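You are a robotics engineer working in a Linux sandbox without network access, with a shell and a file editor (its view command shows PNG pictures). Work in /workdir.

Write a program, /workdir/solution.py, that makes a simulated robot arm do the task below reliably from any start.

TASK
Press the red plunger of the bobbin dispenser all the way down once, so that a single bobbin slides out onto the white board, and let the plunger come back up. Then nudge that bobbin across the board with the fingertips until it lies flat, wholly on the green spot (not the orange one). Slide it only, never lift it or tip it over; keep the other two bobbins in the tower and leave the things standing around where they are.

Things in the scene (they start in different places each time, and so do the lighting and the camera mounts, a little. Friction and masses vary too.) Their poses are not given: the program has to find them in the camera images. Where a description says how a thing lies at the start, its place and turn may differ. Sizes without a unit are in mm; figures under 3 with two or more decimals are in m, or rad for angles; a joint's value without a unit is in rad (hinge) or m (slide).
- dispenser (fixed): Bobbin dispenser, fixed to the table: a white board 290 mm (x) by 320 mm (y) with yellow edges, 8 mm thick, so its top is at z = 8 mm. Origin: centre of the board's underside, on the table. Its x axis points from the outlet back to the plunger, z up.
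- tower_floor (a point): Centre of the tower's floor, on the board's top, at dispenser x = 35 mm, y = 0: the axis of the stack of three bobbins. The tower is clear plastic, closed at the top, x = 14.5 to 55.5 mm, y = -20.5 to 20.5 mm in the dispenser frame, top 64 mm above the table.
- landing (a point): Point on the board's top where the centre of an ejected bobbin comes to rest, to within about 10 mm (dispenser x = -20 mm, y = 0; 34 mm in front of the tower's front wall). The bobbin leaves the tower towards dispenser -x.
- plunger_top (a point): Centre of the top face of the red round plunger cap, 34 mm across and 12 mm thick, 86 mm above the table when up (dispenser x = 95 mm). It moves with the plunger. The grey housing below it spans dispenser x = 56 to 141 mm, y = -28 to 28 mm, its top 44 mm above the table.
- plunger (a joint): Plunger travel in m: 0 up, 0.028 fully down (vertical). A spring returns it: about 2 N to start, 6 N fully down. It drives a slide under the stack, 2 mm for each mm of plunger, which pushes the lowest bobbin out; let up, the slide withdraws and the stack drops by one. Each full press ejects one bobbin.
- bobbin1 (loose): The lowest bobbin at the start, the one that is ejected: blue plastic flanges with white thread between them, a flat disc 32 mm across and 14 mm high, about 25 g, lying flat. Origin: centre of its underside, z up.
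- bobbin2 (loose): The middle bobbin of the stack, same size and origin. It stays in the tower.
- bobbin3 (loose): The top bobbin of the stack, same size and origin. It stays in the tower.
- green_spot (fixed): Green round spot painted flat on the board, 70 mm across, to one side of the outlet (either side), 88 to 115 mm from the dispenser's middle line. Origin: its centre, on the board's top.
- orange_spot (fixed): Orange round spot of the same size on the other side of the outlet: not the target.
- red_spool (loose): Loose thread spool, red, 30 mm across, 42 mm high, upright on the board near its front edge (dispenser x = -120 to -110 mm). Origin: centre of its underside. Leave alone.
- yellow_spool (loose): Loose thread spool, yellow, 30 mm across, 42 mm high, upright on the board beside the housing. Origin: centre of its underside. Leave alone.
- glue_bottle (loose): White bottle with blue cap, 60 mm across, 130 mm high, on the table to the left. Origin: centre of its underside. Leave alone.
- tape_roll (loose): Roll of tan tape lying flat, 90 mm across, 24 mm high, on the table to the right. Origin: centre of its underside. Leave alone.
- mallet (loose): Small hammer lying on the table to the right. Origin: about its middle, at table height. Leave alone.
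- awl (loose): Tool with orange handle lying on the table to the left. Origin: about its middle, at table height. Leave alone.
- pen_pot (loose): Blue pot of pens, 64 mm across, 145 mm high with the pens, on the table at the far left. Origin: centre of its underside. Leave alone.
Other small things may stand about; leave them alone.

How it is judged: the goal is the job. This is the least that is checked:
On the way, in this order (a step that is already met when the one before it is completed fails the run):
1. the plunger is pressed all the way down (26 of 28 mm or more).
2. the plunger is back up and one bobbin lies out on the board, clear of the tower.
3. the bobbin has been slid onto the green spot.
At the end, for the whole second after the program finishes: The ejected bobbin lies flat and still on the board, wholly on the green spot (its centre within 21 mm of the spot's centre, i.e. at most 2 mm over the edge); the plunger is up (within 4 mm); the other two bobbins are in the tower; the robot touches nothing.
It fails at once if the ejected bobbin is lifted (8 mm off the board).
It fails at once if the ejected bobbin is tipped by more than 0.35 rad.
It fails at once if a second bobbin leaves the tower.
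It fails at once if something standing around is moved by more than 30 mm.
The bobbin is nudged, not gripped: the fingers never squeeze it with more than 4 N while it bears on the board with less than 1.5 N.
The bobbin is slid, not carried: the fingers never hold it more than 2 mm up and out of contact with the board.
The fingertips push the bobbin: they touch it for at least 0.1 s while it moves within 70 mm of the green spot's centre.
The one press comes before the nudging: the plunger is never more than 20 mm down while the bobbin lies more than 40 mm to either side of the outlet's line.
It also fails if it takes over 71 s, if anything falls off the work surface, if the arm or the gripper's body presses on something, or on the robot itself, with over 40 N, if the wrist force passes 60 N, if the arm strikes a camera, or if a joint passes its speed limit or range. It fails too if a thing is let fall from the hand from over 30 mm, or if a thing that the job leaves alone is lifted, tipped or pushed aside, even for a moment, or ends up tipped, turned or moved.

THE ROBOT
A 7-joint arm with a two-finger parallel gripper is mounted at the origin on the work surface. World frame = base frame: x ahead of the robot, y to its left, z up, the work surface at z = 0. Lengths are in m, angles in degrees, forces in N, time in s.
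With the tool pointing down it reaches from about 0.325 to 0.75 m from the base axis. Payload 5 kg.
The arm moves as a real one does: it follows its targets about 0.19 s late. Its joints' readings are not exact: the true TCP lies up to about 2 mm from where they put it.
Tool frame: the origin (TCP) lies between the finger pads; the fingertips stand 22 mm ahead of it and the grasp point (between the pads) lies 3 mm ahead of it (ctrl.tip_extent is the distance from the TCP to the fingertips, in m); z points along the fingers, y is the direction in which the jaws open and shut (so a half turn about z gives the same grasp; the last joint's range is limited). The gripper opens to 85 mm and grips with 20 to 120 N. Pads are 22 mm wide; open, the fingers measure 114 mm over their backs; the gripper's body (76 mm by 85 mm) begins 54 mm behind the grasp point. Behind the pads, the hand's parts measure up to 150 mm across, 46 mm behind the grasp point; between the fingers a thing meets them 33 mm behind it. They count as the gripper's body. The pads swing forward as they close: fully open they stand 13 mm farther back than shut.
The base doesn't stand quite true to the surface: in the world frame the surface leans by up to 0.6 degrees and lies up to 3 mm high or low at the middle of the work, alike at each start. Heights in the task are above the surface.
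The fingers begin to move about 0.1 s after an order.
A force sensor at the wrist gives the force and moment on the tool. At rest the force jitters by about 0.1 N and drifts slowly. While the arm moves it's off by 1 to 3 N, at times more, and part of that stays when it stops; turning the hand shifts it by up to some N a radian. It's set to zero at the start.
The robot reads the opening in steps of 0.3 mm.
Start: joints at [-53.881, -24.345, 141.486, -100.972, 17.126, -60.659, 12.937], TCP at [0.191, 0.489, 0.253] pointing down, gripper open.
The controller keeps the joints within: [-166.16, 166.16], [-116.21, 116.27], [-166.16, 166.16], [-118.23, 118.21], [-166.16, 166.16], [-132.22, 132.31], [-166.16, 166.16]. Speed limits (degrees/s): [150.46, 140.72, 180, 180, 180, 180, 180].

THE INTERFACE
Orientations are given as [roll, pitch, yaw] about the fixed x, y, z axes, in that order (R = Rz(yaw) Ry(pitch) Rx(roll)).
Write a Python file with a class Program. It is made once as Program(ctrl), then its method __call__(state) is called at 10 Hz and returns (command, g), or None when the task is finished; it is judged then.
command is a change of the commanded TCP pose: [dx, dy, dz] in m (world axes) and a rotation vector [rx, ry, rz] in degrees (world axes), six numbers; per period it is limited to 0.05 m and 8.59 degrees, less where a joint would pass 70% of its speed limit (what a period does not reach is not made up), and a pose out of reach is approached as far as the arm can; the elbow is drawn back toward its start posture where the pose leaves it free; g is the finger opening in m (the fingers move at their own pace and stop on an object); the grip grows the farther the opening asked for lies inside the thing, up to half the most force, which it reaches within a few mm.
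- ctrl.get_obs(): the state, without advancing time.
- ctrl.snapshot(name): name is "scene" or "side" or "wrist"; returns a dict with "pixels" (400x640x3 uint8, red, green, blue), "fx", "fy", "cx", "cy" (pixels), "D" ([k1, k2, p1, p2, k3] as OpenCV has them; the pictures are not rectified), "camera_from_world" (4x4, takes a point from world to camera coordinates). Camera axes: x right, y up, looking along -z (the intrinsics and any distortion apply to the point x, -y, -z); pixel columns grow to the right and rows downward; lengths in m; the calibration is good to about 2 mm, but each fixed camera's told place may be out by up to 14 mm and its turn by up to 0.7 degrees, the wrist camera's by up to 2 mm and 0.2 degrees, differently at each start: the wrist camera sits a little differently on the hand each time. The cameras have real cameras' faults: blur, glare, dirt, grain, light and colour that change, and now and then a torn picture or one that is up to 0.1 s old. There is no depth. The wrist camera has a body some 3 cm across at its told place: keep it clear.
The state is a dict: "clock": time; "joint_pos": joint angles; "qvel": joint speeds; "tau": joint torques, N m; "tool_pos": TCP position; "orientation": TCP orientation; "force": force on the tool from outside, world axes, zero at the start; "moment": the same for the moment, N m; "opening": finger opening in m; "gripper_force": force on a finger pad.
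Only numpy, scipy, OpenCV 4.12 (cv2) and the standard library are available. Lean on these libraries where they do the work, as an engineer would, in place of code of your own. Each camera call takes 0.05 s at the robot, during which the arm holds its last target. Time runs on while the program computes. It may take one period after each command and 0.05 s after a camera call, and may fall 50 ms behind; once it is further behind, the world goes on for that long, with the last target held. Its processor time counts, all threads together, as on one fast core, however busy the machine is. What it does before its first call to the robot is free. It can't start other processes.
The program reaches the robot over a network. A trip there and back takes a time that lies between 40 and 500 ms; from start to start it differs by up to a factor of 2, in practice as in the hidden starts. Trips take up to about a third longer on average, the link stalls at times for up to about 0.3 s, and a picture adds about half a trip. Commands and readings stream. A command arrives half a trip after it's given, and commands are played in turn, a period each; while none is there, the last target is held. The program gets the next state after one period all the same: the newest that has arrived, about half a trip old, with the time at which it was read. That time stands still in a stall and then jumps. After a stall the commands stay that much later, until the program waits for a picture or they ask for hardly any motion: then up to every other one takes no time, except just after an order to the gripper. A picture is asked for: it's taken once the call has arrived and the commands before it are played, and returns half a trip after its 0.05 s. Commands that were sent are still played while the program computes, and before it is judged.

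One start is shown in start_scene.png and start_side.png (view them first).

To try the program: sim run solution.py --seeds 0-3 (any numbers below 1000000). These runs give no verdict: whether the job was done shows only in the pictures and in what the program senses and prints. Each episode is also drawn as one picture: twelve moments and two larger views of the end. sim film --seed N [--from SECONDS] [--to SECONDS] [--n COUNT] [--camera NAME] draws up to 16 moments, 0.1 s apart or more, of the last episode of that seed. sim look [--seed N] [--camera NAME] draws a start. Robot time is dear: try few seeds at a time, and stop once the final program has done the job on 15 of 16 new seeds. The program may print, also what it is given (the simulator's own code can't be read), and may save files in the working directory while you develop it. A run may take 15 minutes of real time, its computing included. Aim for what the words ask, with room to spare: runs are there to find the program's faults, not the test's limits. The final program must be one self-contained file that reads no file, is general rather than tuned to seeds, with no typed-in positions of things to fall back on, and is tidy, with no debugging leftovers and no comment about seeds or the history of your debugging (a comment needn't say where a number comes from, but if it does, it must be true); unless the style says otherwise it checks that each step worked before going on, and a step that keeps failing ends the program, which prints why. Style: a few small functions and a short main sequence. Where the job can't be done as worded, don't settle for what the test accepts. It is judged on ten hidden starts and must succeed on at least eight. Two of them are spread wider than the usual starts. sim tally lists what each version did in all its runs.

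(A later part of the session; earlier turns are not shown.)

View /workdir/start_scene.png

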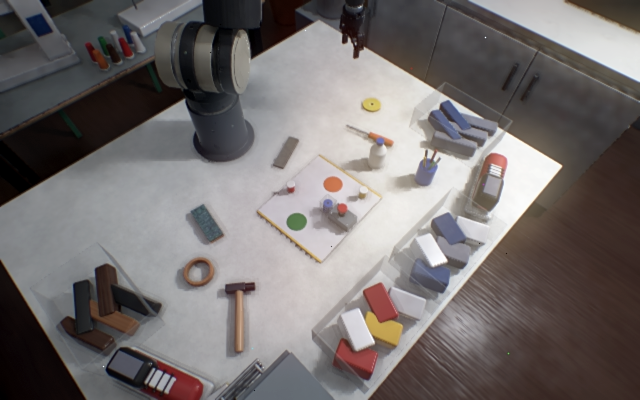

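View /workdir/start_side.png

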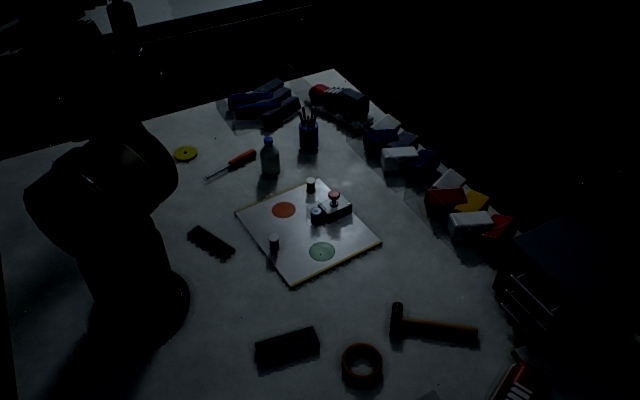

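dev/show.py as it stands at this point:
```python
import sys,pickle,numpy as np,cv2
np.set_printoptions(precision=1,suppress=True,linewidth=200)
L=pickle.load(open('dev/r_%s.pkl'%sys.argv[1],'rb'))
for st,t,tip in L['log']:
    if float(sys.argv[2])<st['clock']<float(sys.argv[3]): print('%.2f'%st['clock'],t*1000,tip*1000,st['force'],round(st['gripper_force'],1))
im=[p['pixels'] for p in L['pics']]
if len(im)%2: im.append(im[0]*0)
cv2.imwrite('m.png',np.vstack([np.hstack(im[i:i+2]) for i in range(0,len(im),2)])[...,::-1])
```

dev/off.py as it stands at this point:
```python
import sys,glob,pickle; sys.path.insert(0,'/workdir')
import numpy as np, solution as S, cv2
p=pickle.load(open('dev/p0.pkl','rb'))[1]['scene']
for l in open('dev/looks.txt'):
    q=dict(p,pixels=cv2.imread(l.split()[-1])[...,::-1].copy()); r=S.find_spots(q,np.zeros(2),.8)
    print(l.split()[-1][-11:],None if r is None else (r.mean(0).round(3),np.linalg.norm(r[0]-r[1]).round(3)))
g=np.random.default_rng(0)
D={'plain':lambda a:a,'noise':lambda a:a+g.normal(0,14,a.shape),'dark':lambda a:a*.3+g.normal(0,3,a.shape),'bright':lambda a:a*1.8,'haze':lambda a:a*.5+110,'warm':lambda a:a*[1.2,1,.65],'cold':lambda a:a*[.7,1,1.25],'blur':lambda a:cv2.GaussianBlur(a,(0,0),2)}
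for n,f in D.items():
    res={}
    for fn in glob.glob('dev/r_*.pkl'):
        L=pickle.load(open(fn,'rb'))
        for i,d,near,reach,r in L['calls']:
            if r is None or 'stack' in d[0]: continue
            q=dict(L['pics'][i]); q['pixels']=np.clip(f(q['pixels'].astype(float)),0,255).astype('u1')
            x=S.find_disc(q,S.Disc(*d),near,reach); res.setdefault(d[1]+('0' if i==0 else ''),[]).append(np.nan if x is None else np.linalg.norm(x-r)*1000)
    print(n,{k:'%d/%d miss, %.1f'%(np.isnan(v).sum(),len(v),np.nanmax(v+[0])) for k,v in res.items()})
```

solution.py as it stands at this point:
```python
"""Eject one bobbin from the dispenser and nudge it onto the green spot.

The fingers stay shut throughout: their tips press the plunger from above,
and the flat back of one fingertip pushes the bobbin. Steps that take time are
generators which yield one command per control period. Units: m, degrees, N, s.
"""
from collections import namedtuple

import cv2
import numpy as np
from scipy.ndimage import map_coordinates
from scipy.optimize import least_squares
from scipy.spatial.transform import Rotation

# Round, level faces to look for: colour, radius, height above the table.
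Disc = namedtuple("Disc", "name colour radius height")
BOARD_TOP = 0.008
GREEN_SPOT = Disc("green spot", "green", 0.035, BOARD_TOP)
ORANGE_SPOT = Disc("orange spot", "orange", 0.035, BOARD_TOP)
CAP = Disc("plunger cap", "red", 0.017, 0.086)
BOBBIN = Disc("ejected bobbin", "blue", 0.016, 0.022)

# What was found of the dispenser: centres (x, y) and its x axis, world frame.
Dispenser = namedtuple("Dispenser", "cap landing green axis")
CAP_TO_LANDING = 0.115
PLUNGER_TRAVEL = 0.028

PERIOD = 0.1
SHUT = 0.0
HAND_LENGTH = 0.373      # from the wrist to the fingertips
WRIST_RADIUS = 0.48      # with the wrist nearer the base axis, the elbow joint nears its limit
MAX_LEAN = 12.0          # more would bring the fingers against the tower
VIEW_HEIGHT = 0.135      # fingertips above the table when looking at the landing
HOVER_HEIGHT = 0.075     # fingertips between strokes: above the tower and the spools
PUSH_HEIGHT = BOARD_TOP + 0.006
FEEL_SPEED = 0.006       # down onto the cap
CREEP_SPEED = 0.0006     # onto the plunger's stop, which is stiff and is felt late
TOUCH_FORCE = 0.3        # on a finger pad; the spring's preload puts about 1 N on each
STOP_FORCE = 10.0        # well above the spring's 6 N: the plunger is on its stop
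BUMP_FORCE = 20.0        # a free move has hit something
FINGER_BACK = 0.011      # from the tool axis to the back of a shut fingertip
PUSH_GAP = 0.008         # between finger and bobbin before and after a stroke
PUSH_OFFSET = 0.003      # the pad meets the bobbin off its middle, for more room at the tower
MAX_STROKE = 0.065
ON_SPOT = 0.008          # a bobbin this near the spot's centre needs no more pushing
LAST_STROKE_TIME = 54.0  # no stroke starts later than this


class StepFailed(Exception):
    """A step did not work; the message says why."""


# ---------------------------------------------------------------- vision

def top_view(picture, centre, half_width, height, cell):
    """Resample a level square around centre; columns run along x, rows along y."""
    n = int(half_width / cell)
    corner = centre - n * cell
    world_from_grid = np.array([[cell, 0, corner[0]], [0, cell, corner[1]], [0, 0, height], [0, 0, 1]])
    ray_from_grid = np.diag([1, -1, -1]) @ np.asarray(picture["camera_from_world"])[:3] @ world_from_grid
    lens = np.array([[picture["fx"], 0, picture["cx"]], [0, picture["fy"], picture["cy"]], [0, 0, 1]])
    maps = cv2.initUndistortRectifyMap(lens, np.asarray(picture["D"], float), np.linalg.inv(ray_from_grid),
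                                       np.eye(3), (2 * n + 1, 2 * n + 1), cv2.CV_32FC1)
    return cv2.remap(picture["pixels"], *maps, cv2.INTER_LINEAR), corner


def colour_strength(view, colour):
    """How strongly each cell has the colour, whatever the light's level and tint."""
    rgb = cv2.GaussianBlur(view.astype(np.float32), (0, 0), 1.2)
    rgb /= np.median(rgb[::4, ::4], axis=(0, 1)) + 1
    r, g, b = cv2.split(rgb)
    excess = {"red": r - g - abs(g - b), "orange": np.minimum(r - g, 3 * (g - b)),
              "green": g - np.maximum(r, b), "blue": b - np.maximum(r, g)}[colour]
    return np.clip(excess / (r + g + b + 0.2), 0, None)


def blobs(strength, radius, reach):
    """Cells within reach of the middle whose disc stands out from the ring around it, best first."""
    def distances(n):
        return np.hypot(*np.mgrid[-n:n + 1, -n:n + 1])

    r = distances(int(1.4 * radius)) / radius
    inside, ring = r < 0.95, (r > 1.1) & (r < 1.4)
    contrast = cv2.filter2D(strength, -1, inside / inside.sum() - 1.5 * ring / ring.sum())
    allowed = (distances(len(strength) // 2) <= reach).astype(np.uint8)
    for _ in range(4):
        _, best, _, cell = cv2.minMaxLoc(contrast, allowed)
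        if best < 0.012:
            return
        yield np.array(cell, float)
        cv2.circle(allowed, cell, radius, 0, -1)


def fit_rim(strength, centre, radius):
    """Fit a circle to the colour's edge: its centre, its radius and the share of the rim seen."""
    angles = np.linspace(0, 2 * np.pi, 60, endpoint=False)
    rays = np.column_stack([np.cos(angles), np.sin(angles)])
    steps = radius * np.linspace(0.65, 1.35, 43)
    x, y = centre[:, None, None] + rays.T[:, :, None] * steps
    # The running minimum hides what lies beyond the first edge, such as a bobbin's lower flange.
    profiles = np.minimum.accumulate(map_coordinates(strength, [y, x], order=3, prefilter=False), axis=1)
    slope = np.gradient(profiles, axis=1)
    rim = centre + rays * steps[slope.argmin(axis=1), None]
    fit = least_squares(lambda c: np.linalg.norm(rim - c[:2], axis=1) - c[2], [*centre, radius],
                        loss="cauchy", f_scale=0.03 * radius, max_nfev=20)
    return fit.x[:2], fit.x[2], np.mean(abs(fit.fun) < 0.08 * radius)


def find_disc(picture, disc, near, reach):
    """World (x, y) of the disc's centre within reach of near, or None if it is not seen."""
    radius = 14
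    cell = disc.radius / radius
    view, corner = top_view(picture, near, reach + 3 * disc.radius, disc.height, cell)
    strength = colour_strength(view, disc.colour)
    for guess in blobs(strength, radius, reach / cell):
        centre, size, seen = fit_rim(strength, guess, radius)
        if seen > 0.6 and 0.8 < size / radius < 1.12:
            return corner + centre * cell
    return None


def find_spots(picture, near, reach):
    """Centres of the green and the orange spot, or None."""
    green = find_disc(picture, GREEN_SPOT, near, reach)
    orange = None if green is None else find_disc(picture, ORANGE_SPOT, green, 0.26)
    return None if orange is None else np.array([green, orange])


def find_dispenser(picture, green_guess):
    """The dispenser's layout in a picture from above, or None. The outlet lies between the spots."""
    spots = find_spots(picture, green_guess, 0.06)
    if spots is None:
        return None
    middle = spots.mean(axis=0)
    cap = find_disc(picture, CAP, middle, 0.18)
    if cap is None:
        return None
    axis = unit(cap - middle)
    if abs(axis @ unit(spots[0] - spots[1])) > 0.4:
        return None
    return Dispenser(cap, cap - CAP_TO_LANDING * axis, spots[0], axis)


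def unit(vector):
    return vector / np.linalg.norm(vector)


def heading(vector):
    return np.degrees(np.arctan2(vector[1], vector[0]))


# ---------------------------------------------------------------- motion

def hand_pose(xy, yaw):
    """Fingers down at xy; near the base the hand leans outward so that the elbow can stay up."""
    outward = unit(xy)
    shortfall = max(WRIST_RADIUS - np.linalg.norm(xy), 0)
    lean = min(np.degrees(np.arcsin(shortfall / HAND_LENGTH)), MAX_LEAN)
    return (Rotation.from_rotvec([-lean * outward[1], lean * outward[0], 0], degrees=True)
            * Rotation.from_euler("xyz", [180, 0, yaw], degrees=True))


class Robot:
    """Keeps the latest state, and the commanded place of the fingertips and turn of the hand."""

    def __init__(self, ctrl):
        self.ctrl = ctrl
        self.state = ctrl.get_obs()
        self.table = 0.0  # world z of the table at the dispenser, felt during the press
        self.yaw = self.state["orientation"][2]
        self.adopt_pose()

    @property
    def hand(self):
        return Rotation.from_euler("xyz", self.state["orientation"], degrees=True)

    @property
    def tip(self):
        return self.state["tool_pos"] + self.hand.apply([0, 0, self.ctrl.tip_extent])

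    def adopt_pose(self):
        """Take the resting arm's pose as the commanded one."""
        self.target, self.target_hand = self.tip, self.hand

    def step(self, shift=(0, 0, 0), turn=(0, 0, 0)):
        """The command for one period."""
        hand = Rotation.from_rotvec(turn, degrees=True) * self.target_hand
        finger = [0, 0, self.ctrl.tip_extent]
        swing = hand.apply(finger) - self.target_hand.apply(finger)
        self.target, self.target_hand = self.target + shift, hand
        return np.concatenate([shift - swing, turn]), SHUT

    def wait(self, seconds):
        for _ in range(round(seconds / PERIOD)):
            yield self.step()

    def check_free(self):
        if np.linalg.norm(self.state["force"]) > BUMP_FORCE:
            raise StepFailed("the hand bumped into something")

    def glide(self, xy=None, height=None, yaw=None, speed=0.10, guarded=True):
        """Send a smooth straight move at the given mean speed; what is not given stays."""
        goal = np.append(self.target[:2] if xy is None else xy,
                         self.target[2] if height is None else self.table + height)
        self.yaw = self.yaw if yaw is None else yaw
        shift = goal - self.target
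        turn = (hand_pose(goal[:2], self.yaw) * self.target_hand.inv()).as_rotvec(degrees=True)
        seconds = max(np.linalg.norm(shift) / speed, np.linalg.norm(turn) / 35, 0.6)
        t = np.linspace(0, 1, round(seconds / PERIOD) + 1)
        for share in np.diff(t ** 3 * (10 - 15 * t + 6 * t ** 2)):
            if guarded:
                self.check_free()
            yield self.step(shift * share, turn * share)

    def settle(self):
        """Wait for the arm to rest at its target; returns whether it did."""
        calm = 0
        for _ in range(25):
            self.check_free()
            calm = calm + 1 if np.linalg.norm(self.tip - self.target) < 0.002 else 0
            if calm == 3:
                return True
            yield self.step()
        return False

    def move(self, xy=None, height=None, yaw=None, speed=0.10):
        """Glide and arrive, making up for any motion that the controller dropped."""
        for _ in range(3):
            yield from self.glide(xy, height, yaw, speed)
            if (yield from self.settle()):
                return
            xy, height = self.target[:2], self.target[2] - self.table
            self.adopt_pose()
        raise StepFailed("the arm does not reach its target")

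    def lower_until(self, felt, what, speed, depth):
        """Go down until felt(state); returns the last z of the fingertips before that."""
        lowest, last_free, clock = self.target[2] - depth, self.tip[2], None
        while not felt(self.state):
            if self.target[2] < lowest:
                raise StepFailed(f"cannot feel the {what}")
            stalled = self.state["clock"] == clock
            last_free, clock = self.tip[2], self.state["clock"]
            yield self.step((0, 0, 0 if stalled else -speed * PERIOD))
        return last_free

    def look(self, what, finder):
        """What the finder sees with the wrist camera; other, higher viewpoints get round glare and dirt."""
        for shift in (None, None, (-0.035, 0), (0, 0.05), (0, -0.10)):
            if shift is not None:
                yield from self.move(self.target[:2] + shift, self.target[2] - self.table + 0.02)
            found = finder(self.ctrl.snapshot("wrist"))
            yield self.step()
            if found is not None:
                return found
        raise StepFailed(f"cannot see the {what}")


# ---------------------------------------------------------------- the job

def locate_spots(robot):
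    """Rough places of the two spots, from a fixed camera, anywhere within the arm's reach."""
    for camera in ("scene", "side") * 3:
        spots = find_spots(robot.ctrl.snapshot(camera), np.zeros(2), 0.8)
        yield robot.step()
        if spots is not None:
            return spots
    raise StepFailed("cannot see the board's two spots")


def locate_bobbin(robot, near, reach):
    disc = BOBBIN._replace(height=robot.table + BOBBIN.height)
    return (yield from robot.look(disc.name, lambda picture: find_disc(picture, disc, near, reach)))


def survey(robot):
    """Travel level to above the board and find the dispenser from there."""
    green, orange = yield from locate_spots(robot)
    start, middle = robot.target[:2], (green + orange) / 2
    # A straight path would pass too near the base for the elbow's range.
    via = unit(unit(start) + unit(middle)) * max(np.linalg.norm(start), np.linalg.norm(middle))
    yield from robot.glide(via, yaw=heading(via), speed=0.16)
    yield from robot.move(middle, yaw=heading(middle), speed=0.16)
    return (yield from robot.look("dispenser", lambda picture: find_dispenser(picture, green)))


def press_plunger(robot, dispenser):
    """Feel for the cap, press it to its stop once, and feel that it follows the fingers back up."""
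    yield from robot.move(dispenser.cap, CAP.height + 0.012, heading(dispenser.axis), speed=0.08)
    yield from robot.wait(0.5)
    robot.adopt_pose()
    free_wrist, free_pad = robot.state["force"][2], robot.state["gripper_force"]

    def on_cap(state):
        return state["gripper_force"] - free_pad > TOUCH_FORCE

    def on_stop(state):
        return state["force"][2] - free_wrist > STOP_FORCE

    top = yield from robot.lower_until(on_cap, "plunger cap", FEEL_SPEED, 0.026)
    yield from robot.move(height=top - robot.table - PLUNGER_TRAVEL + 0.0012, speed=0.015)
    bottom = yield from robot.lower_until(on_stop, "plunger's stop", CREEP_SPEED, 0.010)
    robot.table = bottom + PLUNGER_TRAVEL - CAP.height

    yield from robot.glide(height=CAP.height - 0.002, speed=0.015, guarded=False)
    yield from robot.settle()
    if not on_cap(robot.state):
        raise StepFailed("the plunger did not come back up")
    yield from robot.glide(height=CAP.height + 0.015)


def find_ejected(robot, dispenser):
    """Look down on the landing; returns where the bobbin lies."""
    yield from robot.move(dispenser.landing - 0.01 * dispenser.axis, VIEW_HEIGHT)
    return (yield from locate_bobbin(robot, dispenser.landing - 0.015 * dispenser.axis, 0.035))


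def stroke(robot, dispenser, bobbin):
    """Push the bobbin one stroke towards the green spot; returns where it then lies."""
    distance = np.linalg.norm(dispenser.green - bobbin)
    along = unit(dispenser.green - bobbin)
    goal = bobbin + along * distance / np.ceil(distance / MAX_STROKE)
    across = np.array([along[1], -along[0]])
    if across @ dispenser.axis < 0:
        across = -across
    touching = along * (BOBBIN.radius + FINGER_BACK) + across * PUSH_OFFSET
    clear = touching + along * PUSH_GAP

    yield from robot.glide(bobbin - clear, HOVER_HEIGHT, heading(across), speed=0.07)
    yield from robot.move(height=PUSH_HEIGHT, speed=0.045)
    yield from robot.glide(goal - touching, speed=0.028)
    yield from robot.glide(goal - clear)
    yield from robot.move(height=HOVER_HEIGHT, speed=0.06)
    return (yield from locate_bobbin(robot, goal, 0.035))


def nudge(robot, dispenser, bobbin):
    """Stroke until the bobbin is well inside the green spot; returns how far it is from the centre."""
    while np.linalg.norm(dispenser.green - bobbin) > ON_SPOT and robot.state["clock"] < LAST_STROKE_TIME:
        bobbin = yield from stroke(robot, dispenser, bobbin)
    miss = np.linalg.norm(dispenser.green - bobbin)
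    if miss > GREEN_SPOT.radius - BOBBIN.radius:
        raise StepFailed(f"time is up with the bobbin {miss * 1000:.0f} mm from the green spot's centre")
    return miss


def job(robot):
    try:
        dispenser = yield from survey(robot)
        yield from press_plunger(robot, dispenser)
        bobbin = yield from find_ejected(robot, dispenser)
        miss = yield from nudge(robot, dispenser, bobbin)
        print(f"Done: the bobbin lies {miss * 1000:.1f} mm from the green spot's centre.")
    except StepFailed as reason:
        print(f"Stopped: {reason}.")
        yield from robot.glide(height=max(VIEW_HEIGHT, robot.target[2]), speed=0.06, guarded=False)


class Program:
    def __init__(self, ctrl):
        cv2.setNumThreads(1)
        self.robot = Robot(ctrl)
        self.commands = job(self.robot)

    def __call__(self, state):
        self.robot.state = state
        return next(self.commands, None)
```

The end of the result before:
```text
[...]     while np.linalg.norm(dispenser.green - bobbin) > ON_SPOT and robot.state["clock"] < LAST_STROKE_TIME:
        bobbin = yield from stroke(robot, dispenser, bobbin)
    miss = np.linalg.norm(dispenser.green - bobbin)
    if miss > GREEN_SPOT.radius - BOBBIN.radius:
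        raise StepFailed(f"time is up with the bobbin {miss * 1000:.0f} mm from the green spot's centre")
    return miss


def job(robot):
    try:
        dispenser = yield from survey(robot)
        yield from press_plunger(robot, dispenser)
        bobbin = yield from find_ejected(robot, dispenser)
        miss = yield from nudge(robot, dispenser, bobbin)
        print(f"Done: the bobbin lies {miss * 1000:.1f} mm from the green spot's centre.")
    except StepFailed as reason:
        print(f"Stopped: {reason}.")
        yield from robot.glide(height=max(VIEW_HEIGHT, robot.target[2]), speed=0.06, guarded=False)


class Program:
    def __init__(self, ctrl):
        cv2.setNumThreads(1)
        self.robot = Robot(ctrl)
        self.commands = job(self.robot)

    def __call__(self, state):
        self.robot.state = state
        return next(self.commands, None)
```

```bash
cd /workdir; python3 dev/show.py 36752 0 0
```

View /workdir/m.png

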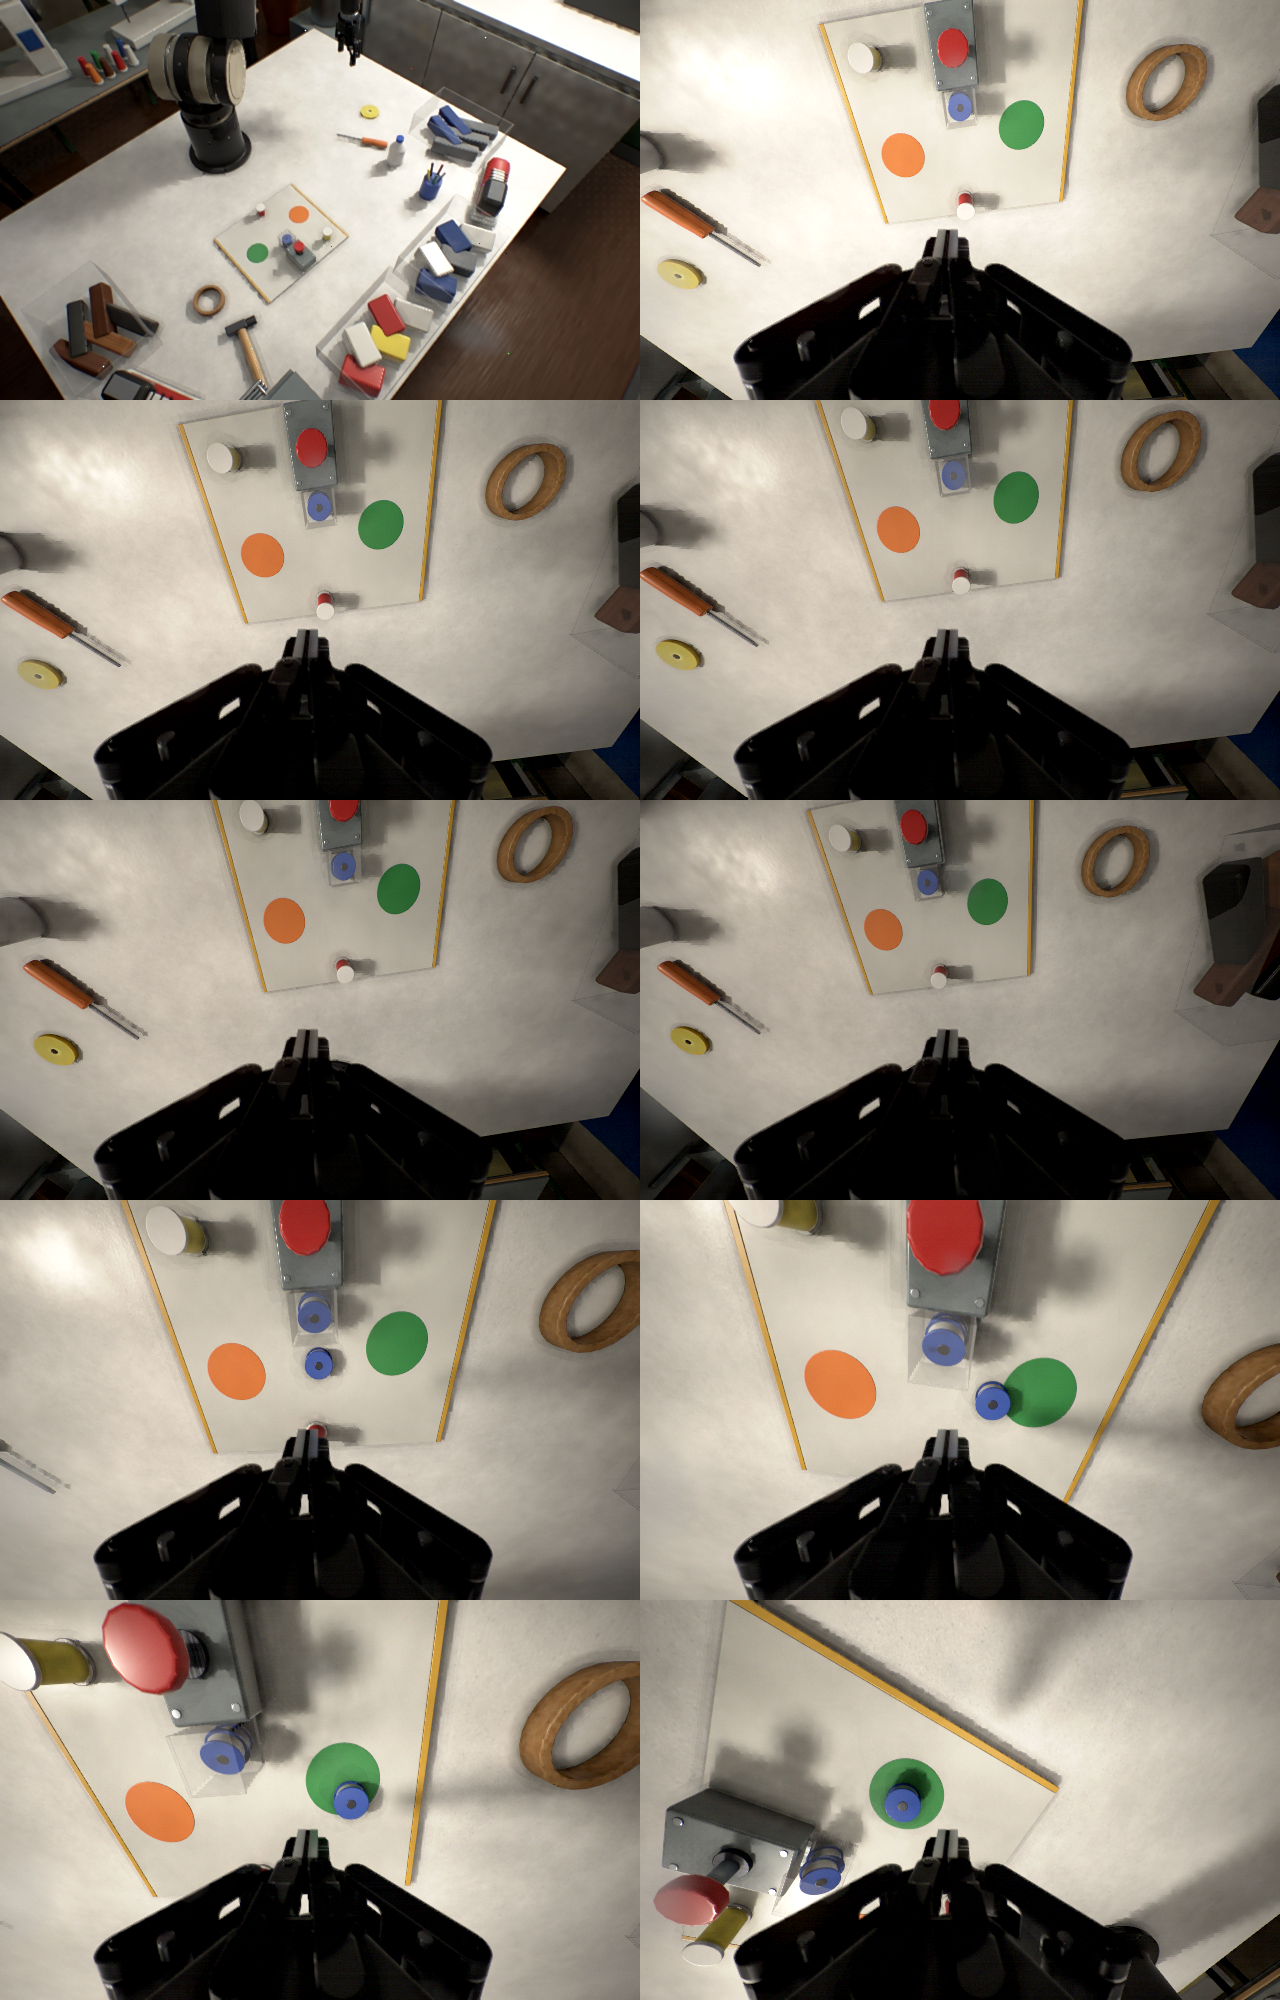

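```bash
cd /workdir; python3 - <<'E'
s=open('solution.py').read()
def rep(a,b):
    global s
    assert s.count(a)==1,a; s=s.replace(a,b)
i=s.index("    allowed = (dist"); j=s.index("def fit_rim")
s=s[:i]+'''    peaks = (contrast > MIN_CONTRAST) & (contrast == cv2.dilate(contrast, np.ones(r.shape, np.uint8)))
    rows, columns = np.nonzero(peaks & (distances(len(strength) // 2) <= reach))
    best = np.argsort(-contrast[rows, columns])[:4]
    return np.column_stack([columns, rows])[best].astype(float)


'''+s[j:]
rep("""    return fit.x[:2], fit.x[2], np.mean(abs(fit.fun) < 0.08 * radius)""","""    has_edge = profiles[:, 0] - profiles[:, -1] > MIN_CONTRAST
    return fit.x[:2], fit.x[2], np.mean(has_edge & (abs(fit.fun) < 0.08 * radius))""")
rep('''0.016, 0.022)
''','''0.016, 0.022)
MIN_CONTRAST = 0.012     # in colour strength, between a disc and its surroundings
''')
rep("(-0.035, 0), (0, 0.05), (0, -0.10)","(0, 0.05), (0, -0.10), (0.03, 0.05)")
rep("the spring's preload puts about 1 N on each","the two share the spring's 2 N preload")
rep("# more would bring the fingers against the tower","# keeps the fingers clear of the tower")
open('solution.py','w').write(s)
E
python3 dev/off.py | awk 'NR>20 || /None/'; python3 - <<'E'
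import pickle,solution as S
L=pickle.load(open('/workdir/dev/r_36752.pkl','rb'))
for i,d,near,reach,r in L['calls']:
    if d[1]=='red': print(r,S.find_disc(L['pics'][i],S.Disc(*d),near,reach))
E
```

```text
plain {'green0': '0/9 miss, 0.0', 'orange0': '0/9 miss, 0.0', 'green': '0/18 miss, 0.0', 'orange': '0/16 miss, 0.0', 'red': '1/19 miss, 0.0', 'blue': '0/29 miss, 0.0'}
noise {'green0': '0/9 miss, 1.6', 'orange0': '0/9 miss, 1.1', 'green': '0/18 miss, 0.6', 'orange': '0/16 miss, 0.6', 'red': '1/19 miss, 0.2', 'blue': '0/29 miss, 0.7'}
dark {'green0': '0/9 miss, 1.0', 'orange0': '0/9 miss, 0.8', 'green': '0/18 miss, 0.3', 'orange': '0/16 miss, 0.3', 'red': '1/19 miss, 0.2', 'blue': '0/29 miss, 0.7'}
bright {'green0': '1/9 miss, 2.4', 'orange0': '1/9 miss, 1.6', 'green': '1/18 miss, 0.3', 'orange': '3/16 miss, 0.8', 'red': '1/19 miss, 0.6', 'blue': '3/29 miss, 2.5'}
haze {'green0': '0/9 miss, 1.3', 'orange0': '0/9 miss, 1.1', 'green': '0/18 miss, 0.3', 'orange': '0/16 miss, 0.3', 'red': '0/19 miss, 14.3', 'blue': '0/29 miss, 3.6'}
warm {'green0': '0/9 miss, 2.7', 'orange0': '0/9 miss, 0.9', 'green': '0/18 miss, 0.7', 'orange': '0/16 miss, 0.6', 'red': '1/19 miss, 0.2', 'blue': '0/29 miss, 0.5'}
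cold {'green0': '0/9 miss, 1.4', 'orange0': '0/9 miss, 1.2', 'green': '0/18 miss, 0.7', 'orange': '0/16 miss, 1.0', 'red': '1/19 miss, 0.0', 'blue': '0/29 miss, 0.2'}
blur {'green0': '3/9 miss, 1.3', 'orange0': '0/9 miss, 1.1', 'green': '0/18 miss, 0.2', 'orange': '0/16 miss, 0.9', 'red': '1/19 miss, 0.3', 'blue': '0/29 miss, 1.9'}
[ 0.54430838 -0.11134185] [ 0.54430838 -0.11134185]
[ 0.54428812 -0.11138807] [ 0.54428812 -0.11138807]
[ 0.54325107 -0.11123782] [ 0.54325107 -0.11123782]
[ 0.53531818 -0.0970598 ] None
[ 0.544072   -0.11235066] [ 0.544072   -0.11235066]
```

```bash
cd /workdir; sed -i 's/0.8 < size/0.75 < size/' solution.py; python3 dev/off.py | awk 'NR==21 || NR==28 || /None/'; sim run solution.py --seeds 100-107 | tee dev/f1.txt
```

```text
plain {'green0': '0/9 miss, 0.0', 'orange0': '0/9 miss, 0.0', 'green': '0/18 miss, 0.0', 'orange': '0/16 miss, 0.0', 'red': '1/19 miss, 0.0', 'blue': '0/29 miss, 0.0'}
blur {'green0': '0/9 miss, 1.3', 'orange0': '0/9 miss, 1.1', 'green': '0/18 miss, 0.2', 'orange': '0/16 miss, 0.9', 'red': '1/19 miss, 0.3', 'blue': '0/29 miss, 1.9'}
seed 100: ran (36.59 s)
  peaks (forces smoothed over 0.04 s; joint_speed as a share of its limit): {'wrist_N': 14.31, 'joint_speed': 0.22}
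  printed:
    Done: the bobbin lies 0.4 mm from the green spot's centre.
seed 101: ran (38.21 s, 0.06 s of it while the program computed)
  peaks (forces smoothed over 0.04 s; joint_speed as a share of its limit): {'wrist_N': 15.49, 'joint_speed': 0.25}
  printed:
    Done: the bobbin lies 0.7 mm from the green spot's centre.
seed 102: ran (35.13 s)
  peaks (forces smoothed over 0.04 s; joint_speed as a share of its limit): {'wrist_N': 16.1, 'joint_speed': 0.22}
  printed:
    Done: the bobbin lies 0.5 mm from the green spot's centre.
seed 103: ran (38.51 s)
  peaks (forces smoothed over 0.04 s; joint_speed as a share of its limit): {'wrist_N': 16.95, 'joint_speed': 0.27}
  printed:
    Done: the bobbin lies 1.4 mm from the green spot's centre.
seed 104: ran (36.53 s)
  peaks (forces smoothed over 0.04 s; joint_speed as a share of its limit): {'wrist_N': 17.43, 'joint_speed': 0.26}
  printed:
    Done: the bobbin lies 0.6 mm from the green spot's centre.
seed 105: ran (34.91 s)
  peaks (forces smoothed over 0.04 s; joint_speed as a share of its limit): {'wrist_N': 16.51, 'joint_speed': 0.23}
  printed:
    Done: the bobbin lies 1.7 mm from the green spot's centre.
seed 106: ran (38.83 s)
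  peaks (forces smoothed over 0.04 s; joint_speed as a share of its limit): {'wrist_N': 15.43, 'joint_speed': 0.27}
  printed:
    Done: the bobbin lies 0.4 mm from the green spot's centre.
seed 107: ran (36.53 s, 0.05 s of it while the program computed)
  peaks (forces smoothed over 0.04 s; joint_speed as a share of its limit): {'wrist_N': 13.6, 'joint_speed': 0.26}
  printed:
    Done: the bobbin lies 1.3 mm from the green spot's centre.
seed 100 drawn, picture: /workdir/pics/film_21_100.png
seed 101 drawn, picture: /workdir/pics/film_21_101.png
seed 102 drawn, picture: /workdir/pics/film_21_102.png
seed 103 drawn, picture: /workdir/pics/film_21_103.png
seed 104 drawn, picture: /workdir/pics/film_21_104.png
seed 105 drawn, picture: /workdir/pics/film_21_105.png
seed 106 drawn, picture: /workdir/pics/film_21_106.png
seed 107 drawn, picture: /workdir/pics/film_21_107.png
8 run
```

```bash
cd /workdir; sim run solution.py --seeds 108-115 | tee dev/f2.txt | grep -v drawn; sim tally | tail -3; python3 - <<'E'
import cv2,numpy as np
for k in (1,2):
    im=[cv2.resize(cv2.imread(l.split()[-1])[675:],(900,338),interpolation=cv2.INTER_AREA) for l in open(f'dev/f{k}.txt') if 'drawn' in l]
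    cv2.imwrite(f'dev/end{k}.png',np.vstack([np.hstack(im[i:i+2]) for i in range(0,8,2)]))
E
```

View /workdir/dev/end1.png

View /workdir/dev/end2.png

```text
seed 108: ran (38.02 s)
  peaks (forces smoothed over 0.04 s; joint_speed as a share of its limit): {'wrist_N': 15.32, 'joint_speed': 0.25}
  printed:
    Done: the bobbin lies 0.8 mm from the green spot's centre.
seed 109: ran (38.21 s)
  peaks (forces smoothed over 0.04 s; joint_speed as a share of its limit): {'wrist_N': 15.76, 'joint_speed': 0.27}
  printed:
    Done: the bobbin lies 2.3 mm from the green spot's centre.
seed 110: ran (36.93 s)
  peaks (forces smoothed over 0.04 s; joint_speed as a share of its limit): {'wrist_N': 17.58, 'joint_speed': 0.24}
  printed:
    Done: the bobbin lies 1.9 mm from the green spot's centre.
seed 111: ran (37.03 s)
  peaks (forces smoothed over 0.04 s; joint_speed as a share of its limit): {'wrist_N': 16.49, 'joint_speed': 0.24}
  printed:
    Done: the bobbin lies 1.1 mm from the green spot's centre.
seed 112: ran (36.58 s)
  peaks (forces smoothed over 0.04 s; joint_speed as a share of its limit): {'wrist_N': 13.9, 'joint_speed': 0.23}
  printed:
    Done: the bobbin lies 1.4 mm from the green spot's centre.
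seed 113: ran (40.52 s, 0.06 s of it while the program computed)
  peaks (forces smoothed over 0.04 s; joint_speed as a share of its limit): {'wrist_N': 14.57, 'joint_speed': 0.27}
  printed:
    Done: the bobbin lies 0.9 mm from the green spot's centre.
seed 114: ran (36.18 s)
  peaks (forces smoothed over 0.04 s; joint_speed as a share of its limit): {'wrist_N': 14.92, 'joint_speed': 0.24}
  printed:
    Done: the bobbin lies 1.0 mm from the green spot's centre.
seed 115: ran (39.23 s)
  peaks (forces smoothed over 0.04 s; joint_speed as a share of its limit): {'wrist_N': 16.45, 'joint_speed': 0.25}
  printed:
    Done: the bobbin lies 1.1 mm from the green spot's centre.
8 run
version 6, dev/dbg.py: 3 runs, on seeds 20,23,35; peak wrist force 18 N, highest fall 0 mm, largest shift of a thing to be left alone 0 mm
version 7, dev/fault.py: 1 runs, on seeds 36; peak wrist force 15 N, highest fall 0 mm, largest shift of a thing to be left alone 0 mm
version 8, solution.py as it stands: 16 runs, on seeds 100-115; peak wrist force 18 N, highest fall 0 mm, largest shift of a thing to be left alone 0 mm
```

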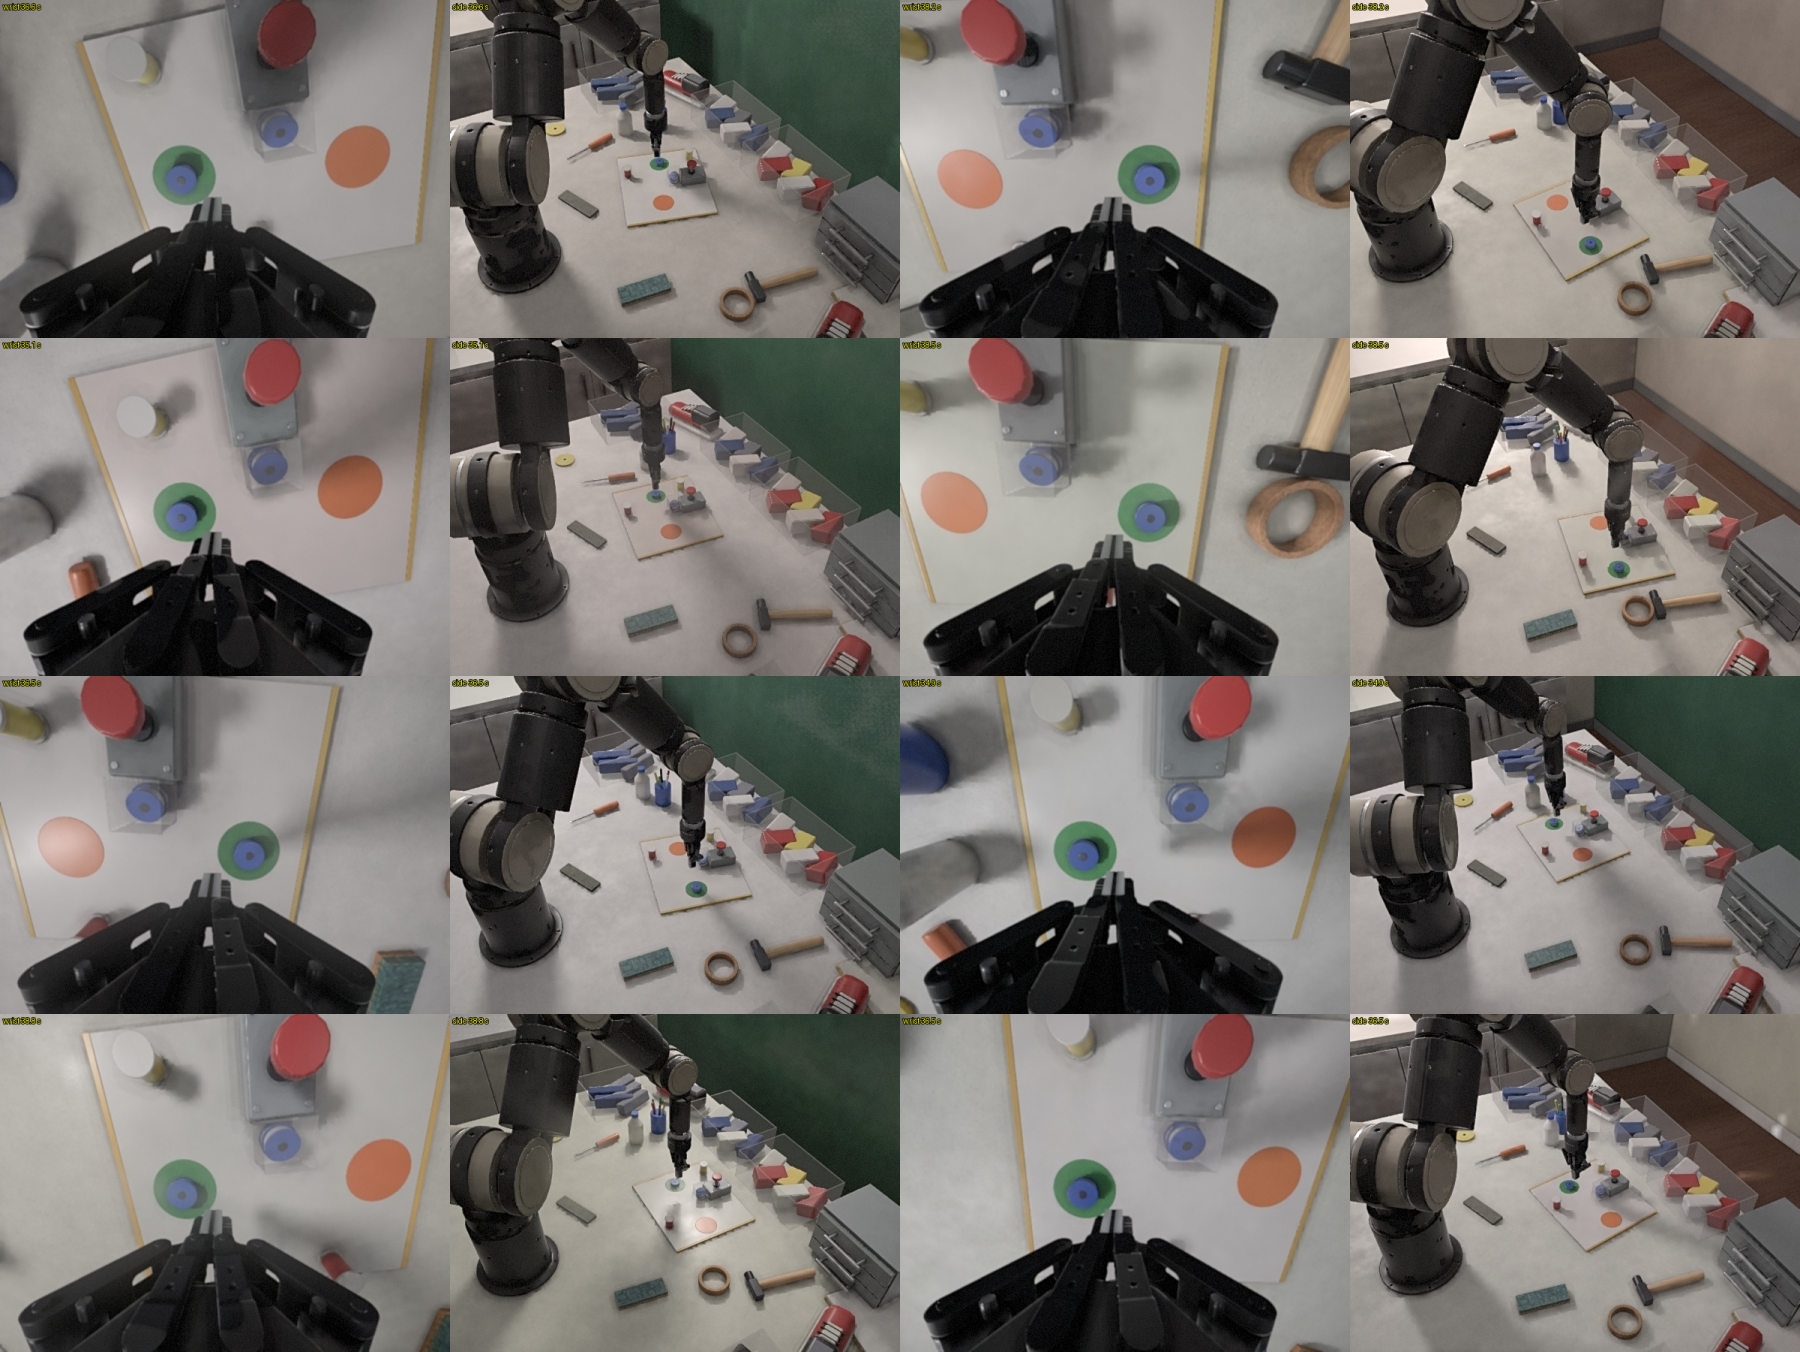

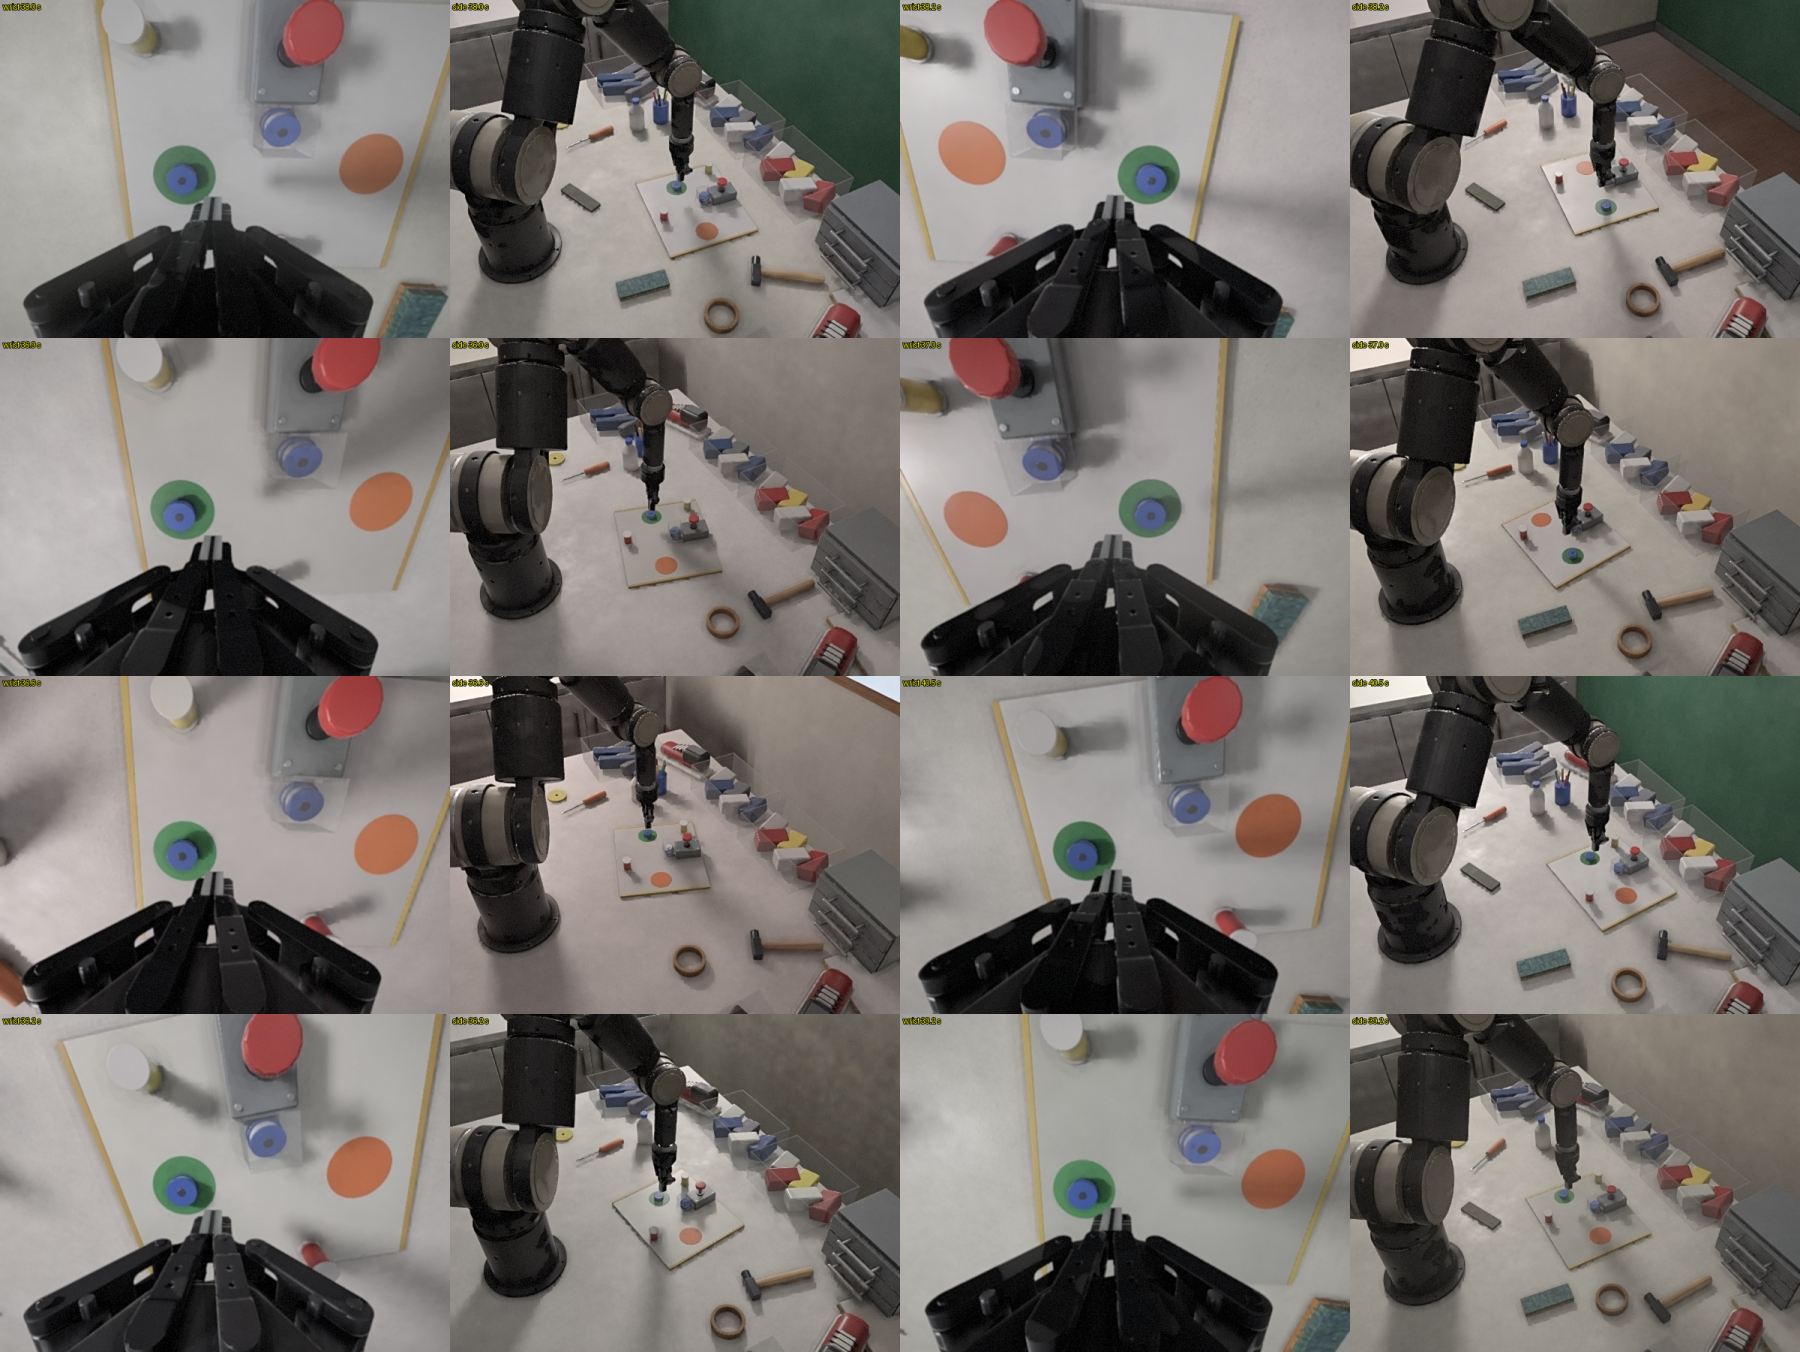

